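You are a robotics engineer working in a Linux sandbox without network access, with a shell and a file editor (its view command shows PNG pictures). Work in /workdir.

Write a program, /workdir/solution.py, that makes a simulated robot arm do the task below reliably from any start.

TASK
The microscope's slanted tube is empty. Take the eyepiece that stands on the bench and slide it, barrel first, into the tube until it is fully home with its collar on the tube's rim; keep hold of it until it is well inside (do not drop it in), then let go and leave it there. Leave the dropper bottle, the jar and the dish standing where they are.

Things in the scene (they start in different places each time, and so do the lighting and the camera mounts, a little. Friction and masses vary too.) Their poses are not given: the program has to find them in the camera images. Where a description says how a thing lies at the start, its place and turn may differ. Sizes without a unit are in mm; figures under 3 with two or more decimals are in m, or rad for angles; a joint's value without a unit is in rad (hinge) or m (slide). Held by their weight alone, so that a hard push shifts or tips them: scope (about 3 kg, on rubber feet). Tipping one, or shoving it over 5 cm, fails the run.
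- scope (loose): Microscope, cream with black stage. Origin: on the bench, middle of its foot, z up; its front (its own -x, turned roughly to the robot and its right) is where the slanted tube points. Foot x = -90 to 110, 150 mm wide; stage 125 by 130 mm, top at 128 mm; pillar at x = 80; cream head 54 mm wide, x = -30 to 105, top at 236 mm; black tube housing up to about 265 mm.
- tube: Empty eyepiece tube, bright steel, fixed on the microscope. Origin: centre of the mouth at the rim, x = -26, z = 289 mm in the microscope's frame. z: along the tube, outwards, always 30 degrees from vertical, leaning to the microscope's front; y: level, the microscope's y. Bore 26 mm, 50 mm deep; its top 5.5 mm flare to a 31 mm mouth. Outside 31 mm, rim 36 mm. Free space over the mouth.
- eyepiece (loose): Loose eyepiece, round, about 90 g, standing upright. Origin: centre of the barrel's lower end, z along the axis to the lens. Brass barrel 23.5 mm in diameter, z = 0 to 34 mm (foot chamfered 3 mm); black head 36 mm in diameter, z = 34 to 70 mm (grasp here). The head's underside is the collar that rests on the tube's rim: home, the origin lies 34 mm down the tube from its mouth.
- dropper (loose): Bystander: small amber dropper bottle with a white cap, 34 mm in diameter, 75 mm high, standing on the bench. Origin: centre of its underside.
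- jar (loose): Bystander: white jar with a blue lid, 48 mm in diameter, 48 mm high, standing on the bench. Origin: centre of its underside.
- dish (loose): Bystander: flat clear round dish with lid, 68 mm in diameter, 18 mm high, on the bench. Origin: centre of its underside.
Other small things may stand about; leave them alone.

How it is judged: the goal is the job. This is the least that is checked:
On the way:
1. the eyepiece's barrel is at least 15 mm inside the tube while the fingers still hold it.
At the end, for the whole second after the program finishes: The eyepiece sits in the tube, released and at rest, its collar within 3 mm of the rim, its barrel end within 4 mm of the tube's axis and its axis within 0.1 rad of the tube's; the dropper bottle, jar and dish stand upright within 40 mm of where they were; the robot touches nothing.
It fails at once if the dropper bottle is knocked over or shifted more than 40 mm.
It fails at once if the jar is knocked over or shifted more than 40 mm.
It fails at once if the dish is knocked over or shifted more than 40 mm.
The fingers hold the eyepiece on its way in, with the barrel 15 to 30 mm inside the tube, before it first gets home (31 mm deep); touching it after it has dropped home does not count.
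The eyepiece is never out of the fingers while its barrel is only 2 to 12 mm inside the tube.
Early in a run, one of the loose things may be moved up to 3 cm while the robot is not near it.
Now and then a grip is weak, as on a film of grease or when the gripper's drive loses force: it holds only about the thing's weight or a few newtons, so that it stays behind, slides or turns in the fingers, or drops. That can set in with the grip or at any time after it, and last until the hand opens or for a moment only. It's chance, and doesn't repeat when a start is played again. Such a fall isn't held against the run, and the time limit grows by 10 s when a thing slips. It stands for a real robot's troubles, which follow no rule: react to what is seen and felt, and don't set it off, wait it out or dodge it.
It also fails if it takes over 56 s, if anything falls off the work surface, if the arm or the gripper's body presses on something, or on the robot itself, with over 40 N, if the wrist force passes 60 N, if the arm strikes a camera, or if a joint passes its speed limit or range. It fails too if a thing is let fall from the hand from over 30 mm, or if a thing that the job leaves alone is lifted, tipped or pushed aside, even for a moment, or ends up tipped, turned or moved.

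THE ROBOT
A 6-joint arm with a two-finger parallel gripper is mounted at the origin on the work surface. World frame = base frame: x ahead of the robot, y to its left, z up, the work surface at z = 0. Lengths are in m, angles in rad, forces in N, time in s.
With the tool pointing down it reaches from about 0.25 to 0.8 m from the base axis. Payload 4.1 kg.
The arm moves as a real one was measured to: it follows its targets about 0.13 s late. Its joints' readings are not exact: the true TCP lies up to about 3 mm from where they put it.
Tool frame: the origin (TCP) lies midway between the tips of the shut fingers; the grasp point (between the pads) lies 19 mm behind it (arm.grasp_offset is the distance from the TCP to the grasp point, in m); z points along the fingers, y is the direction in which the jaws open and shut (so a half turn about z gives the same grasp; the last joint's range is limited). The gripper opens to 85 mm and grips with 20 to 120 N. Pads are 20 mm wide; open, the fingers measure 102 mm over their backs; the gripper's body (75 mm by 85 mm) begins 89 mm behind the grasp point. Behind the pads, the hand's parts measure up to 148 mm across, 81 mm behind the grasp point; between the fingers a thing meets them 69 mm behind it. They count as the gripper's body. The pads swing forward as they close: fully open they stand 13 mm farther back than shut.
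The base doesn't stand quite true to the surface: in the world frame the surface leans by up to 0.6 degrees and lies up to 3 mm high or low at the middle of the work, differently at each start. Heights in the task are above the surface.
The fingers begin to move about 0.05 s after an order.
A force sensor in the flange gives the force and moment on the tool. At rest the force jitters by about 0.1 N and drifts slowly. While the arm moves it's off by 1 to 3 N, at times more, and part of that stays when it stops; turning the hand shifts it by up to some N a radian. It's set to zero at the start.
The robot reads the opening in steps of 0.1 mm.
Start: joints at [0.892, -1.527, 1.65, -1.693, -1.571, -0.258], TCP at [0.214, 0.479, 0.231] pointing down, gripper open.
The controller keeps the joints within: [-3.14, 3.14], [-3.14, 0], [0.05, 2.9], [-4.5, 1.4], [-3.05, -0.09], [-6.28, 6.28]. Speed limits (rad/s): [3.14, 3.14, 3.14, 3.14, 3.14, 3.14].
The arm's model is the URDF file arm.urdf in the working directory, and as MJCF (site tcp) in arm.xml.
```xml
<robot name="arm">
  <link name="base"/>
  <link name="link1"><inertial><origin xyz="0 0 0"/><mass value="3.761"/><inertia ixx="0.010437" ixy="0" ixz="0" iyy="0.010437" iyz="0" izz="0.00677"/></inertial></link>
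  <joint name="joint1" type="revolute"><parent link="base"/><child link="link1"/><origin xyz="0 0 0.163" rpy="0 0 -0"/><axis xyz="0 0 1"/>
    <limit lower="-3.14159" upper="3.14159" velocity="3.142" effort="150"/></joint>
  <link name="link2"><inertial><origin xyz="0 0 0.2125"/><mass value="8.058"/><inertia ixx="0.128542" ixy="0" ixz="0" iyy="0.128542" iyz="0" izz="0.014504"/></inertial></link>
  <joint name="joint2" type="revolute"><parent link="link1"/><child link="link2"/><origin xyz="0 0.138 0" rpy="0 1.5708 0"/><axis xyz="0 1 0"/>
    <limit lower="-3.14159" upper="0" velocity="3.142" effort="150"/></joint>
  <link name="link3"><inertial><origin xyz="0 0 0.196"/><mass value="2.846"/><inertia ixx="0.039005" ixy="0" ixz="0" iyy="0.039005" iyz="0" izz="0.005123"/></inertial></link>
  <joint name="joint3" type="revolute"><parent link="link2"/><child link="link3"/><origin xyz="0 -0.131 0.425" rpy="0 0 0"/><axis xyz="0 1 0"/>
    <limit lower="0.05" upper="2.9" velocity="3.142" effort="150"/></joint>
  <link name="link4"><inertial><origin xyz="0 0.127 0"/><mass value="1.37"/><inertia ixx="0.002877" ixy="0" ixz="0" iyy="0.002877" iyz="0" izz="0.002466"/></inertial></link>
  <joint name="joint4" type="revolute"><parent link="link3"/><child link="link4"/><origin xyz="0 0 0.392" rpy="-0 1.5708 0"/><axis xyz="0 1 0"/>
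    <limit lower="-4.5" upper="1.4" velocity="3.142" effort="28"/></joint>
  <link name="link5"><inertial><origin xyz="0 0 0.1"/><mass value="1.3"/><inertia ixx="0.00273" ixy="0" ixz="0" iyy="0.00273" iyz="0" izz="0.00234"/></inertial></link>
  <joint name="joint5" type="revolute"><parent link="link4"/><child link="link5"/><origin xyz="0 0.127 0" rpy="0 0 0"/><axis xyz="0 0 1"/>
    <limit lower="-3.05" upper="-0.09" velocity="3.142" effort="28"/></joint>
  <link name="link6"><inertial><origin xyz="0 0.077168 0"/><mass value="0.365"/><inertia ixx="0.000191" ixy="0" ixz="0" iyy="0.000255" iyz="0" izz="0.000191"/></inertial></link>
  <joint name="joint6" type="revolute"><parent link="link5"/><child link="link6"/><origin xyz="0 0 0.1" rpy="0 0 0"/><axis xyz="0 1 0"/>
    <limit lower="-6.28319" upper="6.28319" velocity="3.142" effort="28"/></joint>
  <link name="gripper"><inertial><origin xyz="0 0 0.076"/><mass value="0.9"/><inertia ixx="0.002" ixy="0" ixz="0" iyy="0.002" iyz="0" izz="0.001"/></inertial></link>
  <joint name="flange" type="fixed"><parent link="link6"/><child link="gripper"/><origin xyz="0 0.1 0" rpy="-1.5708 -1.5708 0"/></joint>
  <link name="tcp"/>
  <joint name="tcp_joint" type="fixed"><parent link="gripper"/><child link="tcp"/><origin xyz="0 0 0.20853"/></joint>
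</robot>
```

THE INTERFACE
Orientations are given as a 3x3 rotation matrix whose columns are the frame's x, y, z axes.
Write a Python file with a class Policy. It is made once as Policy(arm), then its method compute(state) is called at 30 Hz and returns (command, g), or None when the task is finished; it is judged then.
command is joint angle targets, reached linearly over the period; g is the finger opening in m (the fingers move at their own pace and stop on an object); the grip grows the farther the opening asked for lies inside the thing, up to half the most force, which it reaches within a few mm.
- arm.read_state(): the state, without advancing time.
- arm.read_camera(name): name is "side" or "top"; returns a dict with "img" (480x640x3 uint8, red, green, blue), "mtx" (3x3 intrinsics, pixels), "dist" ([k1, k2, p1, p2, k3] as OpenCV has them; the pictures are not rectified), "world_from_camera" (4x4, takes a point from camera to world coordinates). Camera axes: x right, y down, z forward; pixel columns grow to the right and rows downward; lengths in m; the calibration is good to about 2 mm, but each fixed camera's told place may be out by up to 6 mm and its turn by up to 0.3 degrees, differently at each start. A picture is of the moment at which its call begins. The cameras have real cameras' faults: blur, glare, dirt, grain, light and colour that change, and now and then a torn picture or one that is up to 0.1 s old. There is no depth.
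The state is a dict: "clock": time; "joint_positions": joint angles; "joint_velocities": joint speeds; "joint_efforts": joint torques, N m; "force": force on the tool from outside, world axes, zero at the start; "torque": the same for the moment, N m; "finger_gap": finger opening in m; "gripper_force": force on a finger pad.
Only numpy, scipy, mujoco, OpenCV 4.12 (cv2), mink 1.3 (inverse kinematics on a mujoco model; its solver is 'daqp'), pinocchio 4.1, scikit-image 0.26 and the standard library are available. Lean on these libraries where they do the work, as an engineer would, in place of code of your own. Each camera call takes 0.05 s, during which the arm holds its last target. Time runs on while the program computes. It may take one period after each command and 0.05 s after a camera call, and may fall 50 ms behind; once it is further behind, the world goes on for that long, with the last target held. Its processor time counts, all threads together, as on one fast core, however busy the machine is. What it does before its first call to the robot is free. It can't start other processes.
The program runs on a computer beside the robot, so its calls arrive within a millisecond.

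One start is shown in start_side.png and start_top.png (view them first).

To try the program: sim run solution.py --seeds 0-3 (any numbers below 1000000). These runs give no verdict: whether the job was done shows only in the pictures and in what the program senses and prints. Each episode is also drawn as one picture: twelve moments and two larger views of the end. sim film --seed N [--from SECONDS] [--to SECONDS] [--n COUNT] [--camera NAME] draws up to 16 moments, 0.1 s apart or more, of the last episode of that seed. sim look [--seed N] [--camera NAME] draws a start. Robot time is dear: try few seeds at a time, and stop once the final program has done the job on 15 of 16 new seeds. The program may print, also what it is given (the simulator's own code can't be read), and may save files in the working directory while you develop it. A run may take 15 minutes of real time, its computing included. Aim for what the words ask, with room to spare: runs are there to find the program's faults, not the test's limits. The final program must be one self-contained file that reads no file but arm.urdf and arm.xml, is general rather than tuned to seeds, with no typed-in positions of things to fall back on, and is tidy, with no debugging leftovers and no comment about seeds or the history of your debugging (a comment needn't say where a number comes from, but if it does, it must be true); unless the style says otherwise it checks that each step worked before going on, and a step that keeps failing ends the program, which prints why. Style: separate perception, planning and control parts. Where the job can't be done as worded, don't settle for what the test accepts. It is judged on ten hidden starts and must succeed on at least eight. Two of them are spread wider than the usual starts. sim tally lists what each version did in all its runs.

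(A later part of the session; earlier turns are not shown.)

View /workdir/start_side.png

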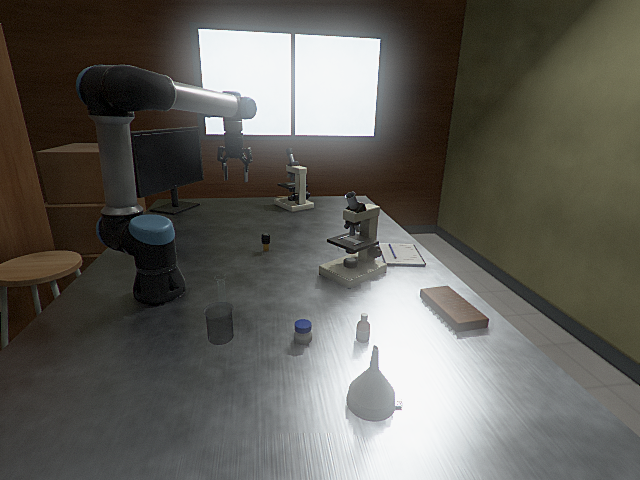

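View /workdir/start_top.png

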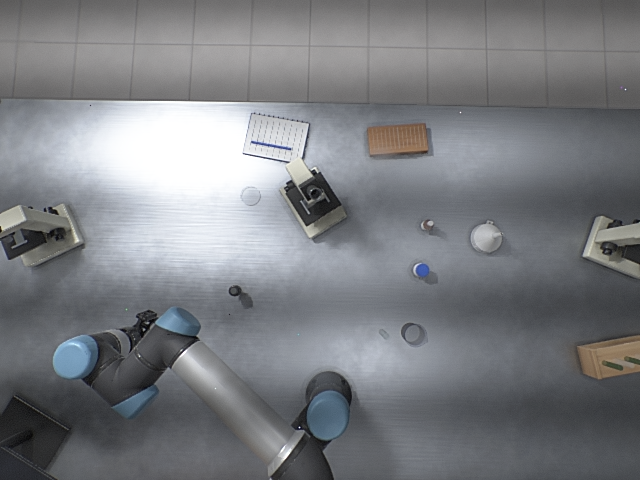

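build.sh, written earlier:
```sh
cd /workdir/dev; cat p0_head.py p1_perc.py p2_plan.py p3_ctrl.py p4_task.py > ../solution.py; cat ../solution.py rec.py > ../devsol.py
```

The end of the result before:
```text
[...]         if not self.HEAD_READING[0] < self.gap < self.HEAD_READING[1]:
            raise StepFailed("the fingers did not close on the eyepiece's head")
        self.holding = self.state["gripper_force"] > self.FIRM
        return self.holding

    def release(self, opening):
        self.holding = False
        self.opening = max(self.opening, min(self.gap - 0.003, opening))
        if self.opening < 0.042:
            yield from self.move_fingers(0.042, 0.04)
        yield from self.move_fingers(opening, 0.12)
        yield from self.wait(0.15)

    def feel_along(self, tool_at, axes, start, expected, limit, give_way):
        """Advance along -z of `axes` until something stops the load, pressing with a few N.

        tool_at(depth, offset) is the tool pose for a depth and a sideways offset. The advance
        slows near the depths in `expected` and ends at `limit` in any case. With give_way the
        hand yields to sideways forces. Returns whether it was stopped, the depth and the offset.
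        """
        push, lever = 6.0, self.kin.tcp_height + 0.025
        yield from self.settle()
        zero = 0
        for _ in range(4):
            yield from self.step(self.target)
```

```bash
cd /workdir && ls && sh dev/build.sh && wc -l solution.py && cat dev/p0_head.py dev/p1_perc.py
```

```bash
cd /workdir && cat dev/p2_plan.py dev/p3_ctrl.py
```

```bash
cd /workdir && cat dev/p4_task.py; sim tally
```

```text
arm.urdf
arm.xml
data
dev
devaim.py
devdrop.py
devslide.py
devsol.py
pics
solution.py
start_side.png
start_top.png
1591 solution.py
"""Take the eyepiece from the bench and slide it home in the microscope's tube.

Perception  fits outline models to both cameras' pictures. One Kalman filter holds the
            things' poses together with the errors of the cameras and of the bench, so
            looking at the held eyepiece also calibrates the cameras against the arm.
Planning    chooses grasps, viewing poses and routes on a MuJoCo collision model.
Control     runs the motions, the gripper and the force-guided insertion.
Task        strings the steps together, checks each one and retries those that fail.

Lengths are in m and angles in rad, except where a model is marked as being in mm.
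"""
import itertools
from collections import deque
from contextlib import suppress
from dataclasses import dataclass

import cv2
import mink
import mujoco
import numpy as np
from scipy import ndimage
from scipy.interpolate import BPoly
from scipy.spatial import ConvexHull, KDTree
from scipy.spatial.transform import Rotation

cv2.setNumThreads(1)

PERIOD = 1 / 30
CAMERAS = ("top", "side")
UP = np.array([0.0, 0.0, 1.0])


class StepFailed(Exception):
    """A step did not work; the task may try again."""


class TaskFailed(Exception):
    """Trying again would not help."""


class GripLost(StepFailed):
    """The eyepiece is no longer between the fingers."""


# --------------------------------------------------------------------------------------
# Geometry and the things' shapes
# --------------------------------------------------------------------------------------

def pose(position=(0, 0, 0), rotvec=(0, 0, 0)):
    T = np.eye(4)
    T[:3, :3] = cv2.Rodrigues(np.array(rotvec, float))[0]
    T[:3, 3] = position
    return T


def unit(v):
    return np.asarray(v, float) / np.linalg.norm(v)


def frame(position, z, y_hint):
    """The pose with the given z axis whose y axis lies nearest to y_hint."""
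    z = unit(z)
    x = unit(np.cross(y_hint, z))
    T = pose(position)
    T[:3, :3] = np.column_stack([x, np.cross(z, x), z])
    return T


def transform(T, points):
    return np.asarray(points) @ T[:3, :3].T + T[:3, 3]


def heading(angle):
    return np.array([np.cos(angle), np.sin(angle), 0.0])


def box(x, y, z, chamfer):
    """Corners of a chamfered box whose extents are given in mm."""
    extents = np.array([x, y, z], float)
    corners = []
    for axis in range(3):
        inset = extents + [chamfer, -chamfer]
        inset[axis] = extents[axis]
        corners += itertools.product(*inset)
    return np.array(corners) / 1000


def lathe(*profile):
    """Corners of a round body about z, from (radius, z) pairs in mm."""
    a = np.linspace(0, 2 * np.pi, 24, endpoint=False)
    return np.vstack([np.c_[r * np.cos(a), r * np.sin(a), np.full(a.size, z)]
                      for r, z in profile]) / 1000


class Solid:
    """A convex part of a thing. A part that is not traced only hides other parts."""

    def __init__(self, corners, traced=True, brass=False):
        self.corners = corners
        self.planes = np.unique(ConvexHull(corners).equations.round(6), axis=0)
        self.traced = traced
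        self.brass = brass

    def hides(self, points, eye):
        """For each point, whether the line of sight from eye passes through this part."""
        normals, offsets = self.planes[:, :3], self.planes[:, 3]
        outside = points @ normals.T + offsets + 3e-4
        rate = (eye - points) @ normals.T
        crossing = -outside / np.where(np.abs(rate) < 1e-12, 1e-12, rate)
        return np.where(rate < 0, crossing, 0).max(1) < np.where(rate >= 0, crossing, 1).min(1)


SCOPE_FROM_TUBE = pose((-0.026, 0, 0.289), (0, -np.pi / 6, 0))
BARREL_LENGTH = 0.034
HEAD_DIAMETER = 0.036
EYEPIECE_LENGTH = 0.070
GRIP_HEIGHT = 0.058     # where along the eyepiece's axis the grasp point goes

# The sizes that the task does not give were fitted to pictures of the microscope.
SCOPE = [
    Solid(box((-90, 110), (-75, 75), (-1, 34), 6)),                             # foot
    Solid(box((-62.5, 62.5), (-65, 65), (115.5, 128), 3)),                      # stage
    Solid(box((-30, 105), (-27, 27), (200, 236), 5)),                           # head
    Solid(box((58, 102), (-21.5, 21.5), (25, 215), 0.5)),                       # pillar
    Solid(transform(SCOPE_FROM_TUBE, box((-25, 25), (-26, 26), (-80, -47), 5))),  # housing
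    Solid(transform(SCOPE_FROM_TUBE, lathe((15.5, -55), (15.5, -6)))),          # tube
    Solid(transform(SCOPE_FROM_TUBE, lathe((18, -9), (19, 1))), traced=False),  # rim
    Solid(lathe((24.4, 34), (24.4, 53)) + (-0.005, 0, 0)),                      # lamp
    Solid(lathe((26, 150), (26, 199)) + (-0.005, 0, 0), traced=False),          # objectives
    *(Solid(transform(pose((0.080, 0, 0.0745), (side * np.pi / 2, 0, 0)),
                      lathe((21.5, 22), (21.5, 43.5)))) for side in (-1, 1)),   # knobs
]
EYEPIECE = [Solid(lathe((8.75, 0), (11.75, 3), (11.75, 36)), brass=True),
            Solid(lathe((18, 34), (18, 68), (16, 70)))]

# How the eyepiece may rest on the bench; lying, the middle of its head is over the origin.
STANDING = np.eye(4)
LYING = pose(0.018 * UP, (0, np.pi / 2, 0)) @ pose(-0.052 * UP)

BYSTANDERS = {"dropper": (0.017, 0.075), "jar": (0.024, 0.048), "dish": (0.034, 0.018)}
LOOKALIKES = 5          # the most places kept clear for one bystander


# --------------------------------------------------------------------------------------
# Perception
# --------------------------------------------------------------------------------------

class View:
    """What one camera sees of a still scene: the median of a few pictures."""

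    def __init__(self, name, shots, arm_capsules):
        self.name = name
        self.mtx, self.dist = shots[0]["mtx"], shots[0]["dist"]
        self.told_pose = shots[0]["world_from_camera"]
        self.arm_capsules = arm_capsules
        a, b, c = (shot["img"] for shot in shots)
        median = np.maximum(np.minimum(a, b), np.minimum(np.maximum(a, b), c))
        self.image = cv2.GaussianBlur(median.astype(np.float32), (0, 0), 0.6)
        self.gradient = [cv2.Sobel(self.image, -1, *d, scale=1 / 8) for d in ((1, 0), (0, 1))]

    def project(self, camera, points):
        p = (points - camera[:3, 3]) @ camera[:3, :3]
        x, y = p[..., 0] / p[..., 2], p[..., 1] / p[..., 2]
        k1, k2, p1, p2, k3 = self.dist
        r2 = np.minimum(x * x + y * y, 1.5)
        radial = 1 + r2 * (k1 + r2 * (k2 + r2 * k3))
        u = x * radial + 2 * p1 * x * y + p2 * (r2 + 2 * x * x)
        v = y * radial + 2 * p2 * x * y + p1 * (r2 + 2 * y * y)
        return np.stack([u, v], -1) * np.diag(self.mtx)[:2] + self.mtx[:2, 2]

    def on_arm(self, camera, pixels, capsules=None):
        """For each pixel, whether the arm covers it."""
        ends, radii = capsules or self.arm_capsules
        a, b = self.project(camera, ends).transpose(1, 0, 2)
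        depth = ((ends - camera[:3, 3]) @ camera[:3, 2]).min(1)
        offset, along = pixels[:, None] - a, b - a
        share = np.clip((offset * along).sum(2) / ((along ** 2).sum(1) + 1e-9), 0, 1)
        distance = np.linalg.norm(offset - share[..., None] * along, axis=2)
        return (distance < self.mtx[0, 0] * radii / depth + 1).any(1)

    def evidence(self, pixels, normals):
        """How much each pixel looks like an edge with the given normal, from 0 to 1."""
        gx, gy = (sample(g, pixels) for g in self.gradient)
        nx, ny = normals[:, :1], normals[:, 1:]
        across = np.sqrt(((gx * nx + gy * ny) ** 2).mean(-1))
        along = np.sqrt(((gy * nx - gx * ny) ** 2).mean(-1))
        strength = np.maximum(across - along, 0)
        return strength / (strength + 5)

    def brass_evidence(self, pixels, normals):
        """How much yellower it is just inside an outline than just outside, from 0 to 1."""
        inside, outside = (sample(self.image, pixels + side * normals) for side in (-1.3, 1.3))
        inside, outside = ((c[..., 0] - c[..., 2]) / (c.sum(-1) + 40) for c in (inside, outside))
        excess = np.maximum(inside - outside, 0)
        return excess / (excess + 0.04)

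    def nearest_edges(self, pixels, normals, reach):
        """The edge found along each normal, to a fraction of a pixel, and its weight."""
        steps = np.arange(-reach - 0.5, reach + 0.51, 0.25)
        lines = pixels[:, None] + steps[:, None] * normals[:, None]
        tangents = (normals[:, ::-1] * (-1, 1))[:, None]
        profile = sum(sample(self.image, lines + k * tangents, cv2.INTER_CUBIC)
                      for k in (-1, 0, 1)) / 3
        slope = np.sqrt(((profile[:, 4:] - profile[:, :-4]) ** 2).mean(2))
        before, middle, after = slope[:, :-2], slope[:, 1:-1], slope[:, 2:]
        steps = steps[3:-3]
        merit = ((middle >= before) & (middle > after)) * middle
        best = np.arange(len(pixels)), (merit * np.exp(-1.4 * (steps / reach) ** 2)).argmax(1)
        a, b, c = before[best], merit[best], after[best]
        offset = steps[best[1]] + np.clip((a - c) / np.minimum(a - 2 * b + c, -1e-6), -1, 1) / 8
        weight = b ** 2 / (b ** 2 + 64) / (1 + (offset / (0.4 * reach)) ** 2)
        return pixels + offset[:, None] * normals, weight


def sample(image, pixels, interpolation=cv2.INTER_LINEAR):
    return cv2.remap(image, pixels.astype(np.float32), None, interpolation,
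                     borderMode=cv2.BORDER_REPLICATE)


class PlanView:
    """The top picture redrawn on a level plane, as a map with square cells."""

    def __init__(self, view, camera, height, low, high, cell):
        self.cell = cell
        axes = [np.arange(low[k], high[k], cell) for k in (0, 1)]
        self.points = np.stack(np.meshgrid(*axes, [height], indexing="ij"), -1)[:, :, 0]
        self.colour = sample(view.image, view.project(camera, self.points))
        self.grey = self.colour.mean(2)
        self.red = self.colour[..., 0] - self.colour[..., 1:].mean(2)
        self.blue = self.colour[..., 2] - self.colour[..., :2].mean(2)

    @staticmethod
    def edge_directions(layer, floor):
        """Gradients shortened to about unit length, so that glare and shade matter little."""
        layer = cv2.GaussianBlur(layer, (0, 0), 0.8)
        gx, gy = (cv2.Sobel(layer, -1, *d, scale=1 / 8) for d in ((0, 1), (1, 0)))
        length = np.hypot(gx, gy) + floor
        return gx / length, gy / length

    def _ring(self, radius):
        n = int(radius / self.cell) + 3
        x, y = np.mgrid[-n:n + 1, -n:n + 1] * self.cell
        r = np.hypot(x, y) + 1e-9
        weight = np.exp(-0.5 * ((r - radius) / 0.0015) ** 2)
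        return weight / weight.sum(), x / r, y / r

    def ring_rise(self, layer, radius, floor=1.5):
        """How clearly the layer rises outwards across a circle about each cell, -1 to 1."""
        weight, x, y = self._ring(radius)
        gx, gy = self.edge_directions(layer, floor)
        return cv2.filter2D(gx, -1, weight * x) + cv2.filter2D(gy, -1, weight * y)

    def ring_mean(self, layer, radius):
        return cv2.filter2D(layer, -1, self._ring(radius)[0])

    def peaks(self, score, count):
        """The cells of the highest local maxima, best first."""
        cells = np.argwhere(score == ndimage.maximum_filter(score, 13))
        return [tuple(c) for c in cells[np.argsort(-score[tuple(cells.T)])[:count]]]


@dataclass
class Outline:
    """The visible part of a model's silhouette."""
    points: np.ndarray      # in the thing's frame
    pixels: np.ndarray
    normals: np.ndarray     # in the picture, outwards
    brass: np.ndarray       # which points lie on a brass part
    share: float            # of the whole silhouette


def trace(model, thing, view, camera, blockers=(), spacing=1.5):
    """Outline of a model at pose `thing`; blockers are (model, pose) pairs that may hide it."""
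    eye = transform(np.linalg.inv(thing), camera[:3, 3])
    points, normals, brass = [], [], []
    for solid in model:
        if not solid.traced:
            continue
        corners = view.project(camera, transform(thing, solid.corners))
        hull = cv2.convexHull(corners.astype(np.float32), returnPoints=False).ravel()
        hull = np.r_[hull, hull[0]]
        sides = np.diff(corners[hull], axis=0)
        lengths = np.linalg.norm(sides, axis=1) + 1e-9
        run = np.r_[0, np.cumsum(lengths)]
        stations = np.arange(spacing / 2, run[-1], spacing)
        side = np.searchsorted(run, stations) - 1
        p = np.column_stack([np.interp(stations, run, solid.corners[hull, k]) for k in range(3)])
        seen = np.ones(len(p), bool)
        for other in model:
            if other is not solid:
                seen &= ~other.hides(p, eye)
        points.append(p[seen])
        brass += [solid.brass] * seen.sum()
        normals.append((sides[side, ::-1] * (1, -1) / lengths[side, None])[seen])
    points, normals = np.vstack(points), np.vstack(normals)
    world = transform(thing, points)
    pixels = view.project(camera, world)
    seen = ~view.on_arm(camera, pixels) & ~hidden(world, camera, blockers)
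    return Outline(points[seen], pixels[seen], normals[seen], np.array(brass)[seen], seen.mean())


def hidden(points, camera, blockers):
    result = np.zeros(len(points), bool)
    for model, T in blockers:
        local = transform(np.linalg.inv(T), np.vstack([camera[:3, 3], points]))
        for solid in model:
            result |= solid.hides(local[1:], local[0])
    return result


class Estimate:
    """Mean and covariance of everything that is uncertain, and the poses that follow."""

    TOP, SIDE = slice(0, 6), slice(6, 12)   # error of a camera's told place and turn
    BENCH = slice(12, 15)                   # height and lean
    SCOPE = slice(15, 18)                   # x, y and heading on the bench
    LOOSE = slice(18, 21)                   # the same for the eyepiece
    GRIP = slice(21, 25)                    # the eyepiece's shift and pitch in the fingers
    WORK_MIDDLE = np.array([0.5, 0.0, 0.0])

    def __init__(self, grasp_offset):
        self.grasp_offset = grasp_offset
        self.rest = STANDING                # how the loose eyepiece rests on the bench
        self.x = np.zeros(25)
        spread = ([0.004] * 3 + [0.003] * 3) * 2 + [0.003, 0.005, 0.005] + [1.0] * 10
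        self.P = np.diag(np.square(spread))

    def reset(self, part, value, spread):
        self.x[part] = value
        self.P[part, :] = self.P[:, part] = 0
        self.loosen(part, spread)

    def loosen(self, part, spread):
        self.P[part, part] += np.diag(np.square(spread))

    def _values(self, part, x):
        return (self.x if x is None else x)[part]

    def camera(self, view, x=None):
        error = self._values(self.TOP if view.name == "top" else self.SIDE, x)
        return view.told_pose @ pose(error[:3], error[3:])

    def bench(self, x=None):
        height, *lean = self._values(self.BENCH, x)
< truncated lines 358-481 >
    def _support(self, model, thing, view, blockers=()):
        outline = trace(model, thing, view, self.estimate.camera(view), blockers)
        if len(outline.points) < self.MIN_POINTS:
            return 0.0
        return float(view.evidence(outline.pixels[None], outline.normals).mean())

    # The microscope

    @staticmethod
    def _scope_template():
        """Edge points seen from above: (height, x y, direction of rising brightness, signed)."""
        lines = [(128, (-62, -58), (-62, 58), (-1, 0), True),
                 (236, (105, -20), (105, 20), (-1, 0), True),
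                 (236, (36, -18), (36, 18), (1, 0), True),
                 (30, (-90, -65), (-90, 65), (1, 0), False)]
        for s in (-1, 1):
            lines += [(128, (-56, 65 * s), (40, 65 * s), (0, s), True),
                      (236, (40, 27 * s), (100, 27 * s), (0, -s), True),
                      (30, (-80, 75 * s), (80, 75 * s), (0, s), False)]
        return [(z / 1000, p / 1000, np.array(normal), signed)
                for z, a, b, normal, signed in lines
                for p in np.linspace(a, b, int(np.linalg.norm(np.subtract(a, b)) / 12) + 1)]

    def _search_scope(self, view, low, high, headings, count):
        """The best few (x, y, heading) for the microscope in the top picture."""
        cell, border = 0.004, 32
        template, camera = self._scope_template(), self.estimate.camera(view)
        fields = {}
        for height in {entry[0] for entry in template}:
            plan = PlanView(view, camera, height, np.subtract(low, border * cell),
                            np.add(high, border * cell), cell)
            fields[height] = plan.edge_directions(plan.grey, 3.0)
        rows, columns = np.subtract(plan.grey.shape, 2 * border)
        scores = np.zeros((len(headings), rows, columns), np.float32)
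        for score, angle in zip(scores, headings):
            turn = pose(rotvec=angle * UP)[:2, :2]
            for height, point, normal, signed in template:
                i, j = np.rint(turn @ point / cell).astype(int) + border
                rise = sum(g[i:i + rows, j:j + columns] * float(n)
                           for g, n in zip(fields[height], turn @ normal))
                score += rise if signed else np.abs(rise)
        best = scores.max(0)
        return [(*plan.points[i + border, j + border, :2], headings[scores[:, i, j].argmax()])
                for i, j in plan.peaks(best, count)]

    def find_scope(self, views):
        """Search the bench for the microscope, or near where it stood if that is known."""
        est, top = self.estimate, views[0]
        spread = (0.004, 0.004, 0.04)
        before = est.x.copy(), est.P.copy()
        if self.scope_known:
            *place, angle = last = tuple(est.x[est.SCOPE])
            guesses = [last] + self._search_scope(top, np.subtract(place, 0.048), np.add(place, 0.05),
                                                  angle + np.radians(np.arange(-21, 22, 3)), 1)
        else:
            guesses = self._search_scope(top, (0.3, -0.45), (0.86, 0.45),
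                                         np.radians(np.arange(-60, 130, 3.5)), 3)

        def merit(guess):
            est.reset(est.SCOPE, guess, spread)
            total = 0
            for view in views:
                outline = trace(SCOPE, est.scope(), view, est.camera(view), spacing=4)
                covariance = self._pixel_covariance(view, est.scope, 0.15 * UP)
                total += outline.share * self._align(view, outline, covariance)[1]
            return total

        est.reset(est.SCOPE, max(guesses, key=merit), spread)
        if max(self._fit(SCOPE, est.scope, views)) < 0.4:
            est.x, est.P = before
            raise StepFailed("the microscope cannot be made out in the pictures")
        self.scope_known = True

    def scope_in_place(self, views):
        """Whether the microscope still stands where it is thought to, to about a pixel."""
        est = self.estimate
        outlines = [trace(SCOPE, est.scope(), view, est.camera(view), spacing=3) for view in views]
        fits = [self._align(view, outline, 2 * np.eye(2))
                for view, outline in zip(views, outlines) if outline.share > 0.25]
        return bool(fits) and all(np.linalg.norm(shift) < 1 and merit > 0.4 for shift, merit in fits)

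    # The small things on the bench

    def _in_the_open(self, view, points):
        camera = self.estimate.camera(view)
        return ~(view.on_arm(camera, view.project(camera, points))
                 | hidden(points, camera, [(SCOPE, self.estimate.scope())]))

    def _spots(self, view, plan, score, count):
        """Peaks of a score map that lie on neither the arm nor the microscope."""
        cells = plan.peaks(score, 60)
        points = np.array([plan.points[c] for c in cells])
        x, y, _ = transform(np.linalg.inv(self.estimate.scope()), points).T
        clear = self._in_the_open(view, points) & ((np.abs(x - 0.01) > 0.108) | (np.abs(y) > 0.083))
        return [c for c, is_clear in zip(cells, clear) if is_clear][:count]

    def find_bystanders(self, top):
        """Place the dropper bottle, the jar and the dish, or follow them if already placed."""
        est = self.estimate
        cap, body, flat = (PlanView(top, est.camera(top), z, *self.REGION, 0.0025)
                           for z in (0.074, 0.048, 0.015))
        redness = body.ring_mean(body.red, 0.012) - np.maximum(body.ring_mean(body.red, 0.030),
                                                               np.median(body.red))
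        dropper = (np.clip(redness / 20, -0.3, 0.3) - 0.7 * cap.ring_rise(cap.grey, 0.009)
                   - 0.5 * body.ring_rise(body.red, 0.017, 0.5))
        jar = -body.ring_rise(body.blue, 0.024)
        inner, edge, outer = (flat.ring_rise(flat.grey, radius, 0.7) for radius in (0.030, 0.034, 0.038))
        dish = np.maximum(np.abs(edge), 0.8 * (outer - inner))      # a pale disc or a dark line
        taken = [est.x[est.LOOSE][:2]]
        for name, plan, score, least, slack in (("dropper", body, dropper, 0.7, 0.15),
                                                ("jar", body, jar, 0.6, 0.15),
                                                ("dish", flat, dish, 0.5, 0.4)):
            found = [(score[c], plan.points[c][:2]) for c in self._spots(top, plan, score, 12)]
            found = [(value, place) for value, place in found if value > least and
                     np.linalg.norm(place - taken, axis=1).min() > BYSTANDERS[name][0] + 0.015]
            if name in self.bystanders:
                self.bystanders[name] = [
                    next((new for _, new in found if np.linalg.norm(new - old) < 0.038), old)
                    for old in self.bystanders[name]]
            else:
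                self.bystanders[name] = [place for value, place in found[:LOOKALIKES]
                                         if value > found[0][0] - slack]
            taken += self.bystanders[name][:1]

    def map_clutter(self, top):
        """Note every place that does not look like bare bench; shadows count too."""
        plan = PlanView(top, self.estimate.camera(top), 0.045, *self.REGION, 0.005)
        colour = cv2.GaussianBlur(plan.colour, (0, 0), 0.6)
        bench = cv2.medianBlur(np.clip(colour, 0, 255).astype(np.uint8), 31)
        odd = plan.points[np.abs(colour - bench).max(2) > 11]
        self.clutter = odd[self._in_the_open(top, odd), :2]

    def _standing_guesses(self, top, region):
        """From above, the upright eyepiece is a dark, colourless ring round a paler lens."""
        plan = PlanView(top, self.estimate.camera(top), 0.064, *region, 0.002)
        tint = sum(np.maximum(plan.ring_mean(layer, 0.012) - plan.ring_mean(layer, 0.030), 0)
                   for layer in (plan.red, plan.blue))
        whiteness = plan.ring_mean(plan.grey, 0.004) - plan.ring_mean(plan.grey, 0.030)
        score = (plan.ring_rise(plan.grey, 0.0185) - 0.9 * plan.ring_rise(plan.grey, 0.0105)
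                 - np.minimum(tint / 20, 0.6) - np.clip(whiteness / 60, 0, 0.5))
        return [(score[cell], (*plan.points[cell][:2], 0.0), STANDING)
                for cell in self._spots(top, plan, score, 6)]

    def _lying_guesses(self, top, region):
        """From above, the fallen eyepiece is a dark square with a yellow stub."""
        plan = PlanView(top, self.estimate.camera(top), 0.018, *region, 0.003)
        gx, gy = plan.edge_directions(plan.grey, 2.0)
        yellow = plan.colour[..., 0] - plan.colour[..., 2]
        x, y = np.mgrid[-22:23, -22:23] * plan.cell
        headings = np.radians(np.arange(0, 360, 15))
        scores = []
        for angle in headings:
            u = x * np.cos(angle) + y * np.sin(angle)
            v = np.abs(y * np.cos(angle) - x * np.sin(angle))
            head = np.clip((0.018 - np.maximum(np.abs(u), v)) / plan.cell + 0.5, 0, 1)
            hx, hy = np.gradient(-head)
            darker = (cv2.filter2D(gx, -1, hx) + cv2.filter2D(gy, -1, hy)) / np.hypot(hx, hy).sum()
            barrel = (np.abs(u + 0.035) < 0.015) & (v < 0.010)
            around = (np.abs(u + 0.025) < 0.038) & (v < 0.026) & ((np.abs(u + 0.035) > 0.02) | (v > 0.015))
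            yellower = cv2.filter2D(yellow, -1, barrel / barrel.sum() - around / around.sum())
            scores.append(darker + 0.7 * yellower / (np.abs(yellower) + 12))
        scores = np.array(scores)
        best = scores.max(0)
        return [(best[i, j], (*plan.points[i, j, :2], headings[scores[:, i, j].argmax()]), LYING)
                for i, j in self._spots(top, plan, best, 6)]

    def expect_eyepiece(self, place, rest):
        self.estimate.rest = rest
        self.estimate.reset(Estimate.LOOSE, place, (0.003, 0.003, 0.15))

    def _try_loose(self, views, place, rest):
        """Put the loose eyepiece at a place and tell how well that suits the pictures."""
        est = self.estimate
        self.expect_eyepiece(place, rest)
        # Anywhere but at its first place, the eyepiece must be new to the pictures.
        newcomer = self.first_place is not None and np.linalg.norm(self.first_place - place[:2]) > 0.06
        total = 0
        for view in views:
            outline = trace(EYEPIECE, est.loose(), view, est.camera(view), [(SCOPE, est.scope())])
            covariance = self._pixel_covariance(view, est.loose, 0.045 * UP)
            total += outline.share * (self._align(view, outline, covariance, newcomer)[1] - 0.3)
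        return total

    def find_eyepiece(self, views, near=None, may_lie=False):
        """Look for the eyepiece on the bench, everywhere or near a place; True if found."""
        est, top = self.estimate, views[0]
        region = self.REGION if near is None else (near - 0.11, near + 0.11)
        guesses = self._standing_guesses(top, region)
        if may_lie:
            guesses += self._lying_guesses(top, region)
        last = est.x[est.LOOSE].copy(), est.rest
        merits = [score + self._try_loose(views, place, rest) for score, place, rest in guesses]
        if max(merits, default=0) < (1.25 if may_lie else 1.0):
            self.expect_eyepiece(*last)
            return False
        self.expect_eyepiece(*guesses[np.argmax(merits)][1:])
        self._fit(EYEPIECE, est.loose, views, [(SCOPE, est.scope())])
        return True

    # The eyepiece in the hand and in the tube

    def note_grasp(self, tool):
        """Start the estimate of the grip from how the loose eyepiece stood to the tool."""
        est = self.estimate
        if self.first_place is None:
            self.first_place = est.x[est.LOOSE][:2].copy()
        held = np.linalg.inv(tool) @ est.loose()
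        x, _, z = transform(held, GRIP_HEIGHT * UP) + est.grasp_offset * UP
        pitch = np.arctan2(-held[0, 2], -held[2, 2])
        est.reset(est.GRIP, (x, 0, z, pitch), (0.004, 0.0005, 0.003, 0.03))

    def measure_grip(self, views, tool):
        """Fit the held eyepiece, allowing that it may have slid or turned in the fingers.

        Returns whether it has, and the support in each view (none if it is not seen at all).
        """
        est = self.estimate
        blockers = [(SCOPE, est.scope())]

        def place(x):
            return tool @ est.in_hand(x)

        def merits(turns):
            covariances = [self._pixel_covariance(view, place, 0.02 * UP) for view in views]
            for turn in turns:
                x = est.x.copy()
                x[est.GRIP][3] += turn
                outlines = [trace(EYEPIECE, place(x), view, est.camera(view), blockers, 2.0)
                            for view in views]
                yield np.mean([self._align(view, outline, covariance, newcomer=True)[1]
                               for view, outline, covariance in zip(views, outlines, covariances)
                               if len(outline.points) >= self.MIN_POINTS] or [0.0])

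        # The arm's own error changes from pose to pose; it shows as a shift of the grip.
        est.loosen(est.GRIP, (0.002, 0.0012, 0.003, 0.02))
        unmoved, firm = max(merits([0])), est.P.copy()
        est.loosen(est.GRIP, (0.005, 0, 0.009, 0.06))
        turns = np.arange(-1.2, 1.21, 0.12)
        moved = np.array(list(merits(turns))) - 0.05 * np.abs(turns)
        slipped = moved.max() > max(unmoved + 0.07, 0.35)
        if slipped:
            est.x[est.GRIP][3] += turns[moved.argmax()]
        else:
            est.P = firm
        if not slipped and unmoved < 0.22:
            return False, []
        return slipped, self._fit(EYEPIECE, place, views, blockers, newcomer=True)

    def depth_in_tube(self, view):
        """How far down the tube the barrel's end is seen to be, or None if the tube is empty."""
        est = self.estimate
        depths = np.arange(0.004, BARREL_LENGTH + 0.013, 0.002)
        heads = [trace(EYEPIECE[1:], est.tube() @ pose(-depth * UP), view, est.camera(view))
                 for depth in depths]
        merits = np.array([self._align(view, head, 0.1 * np.eye(2), newcomer=True)[1] for head in heads])
        if merits.max() < 0.25:
            return None
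        return np.average(depths, weights=np.maximum(merits - 0.85 * merits.max(), 0))

    # What the planner needs to know about the pictures

    def busyness(self, view, point):
        """How much detail lies around a point in a picture, from 0 to 1."""
        pixel = view.project(self.estimate.camera(view), point)
        around = pixel + np.mgrid[-14:15, -14:15].transpose(1, 2, 0)
        strength = np.sqrt(sum((sample(g, around) ** 2).mean(2) for g in view.gradient))
        brightness = sample(view.image, around).mean()
        return float((strength / (strength + 10)).mean() + np.clip(1 - brightness / 70, 0, 1))

    def share_in_sight(self, view, points, capsules):
        """The share of the points that an arm with these capsules would leave in sight."""
        camera = self.estimate.camera(view)
        return 1 - view.on_arm(camera, view.project(camera, points), capsules).mean()
```

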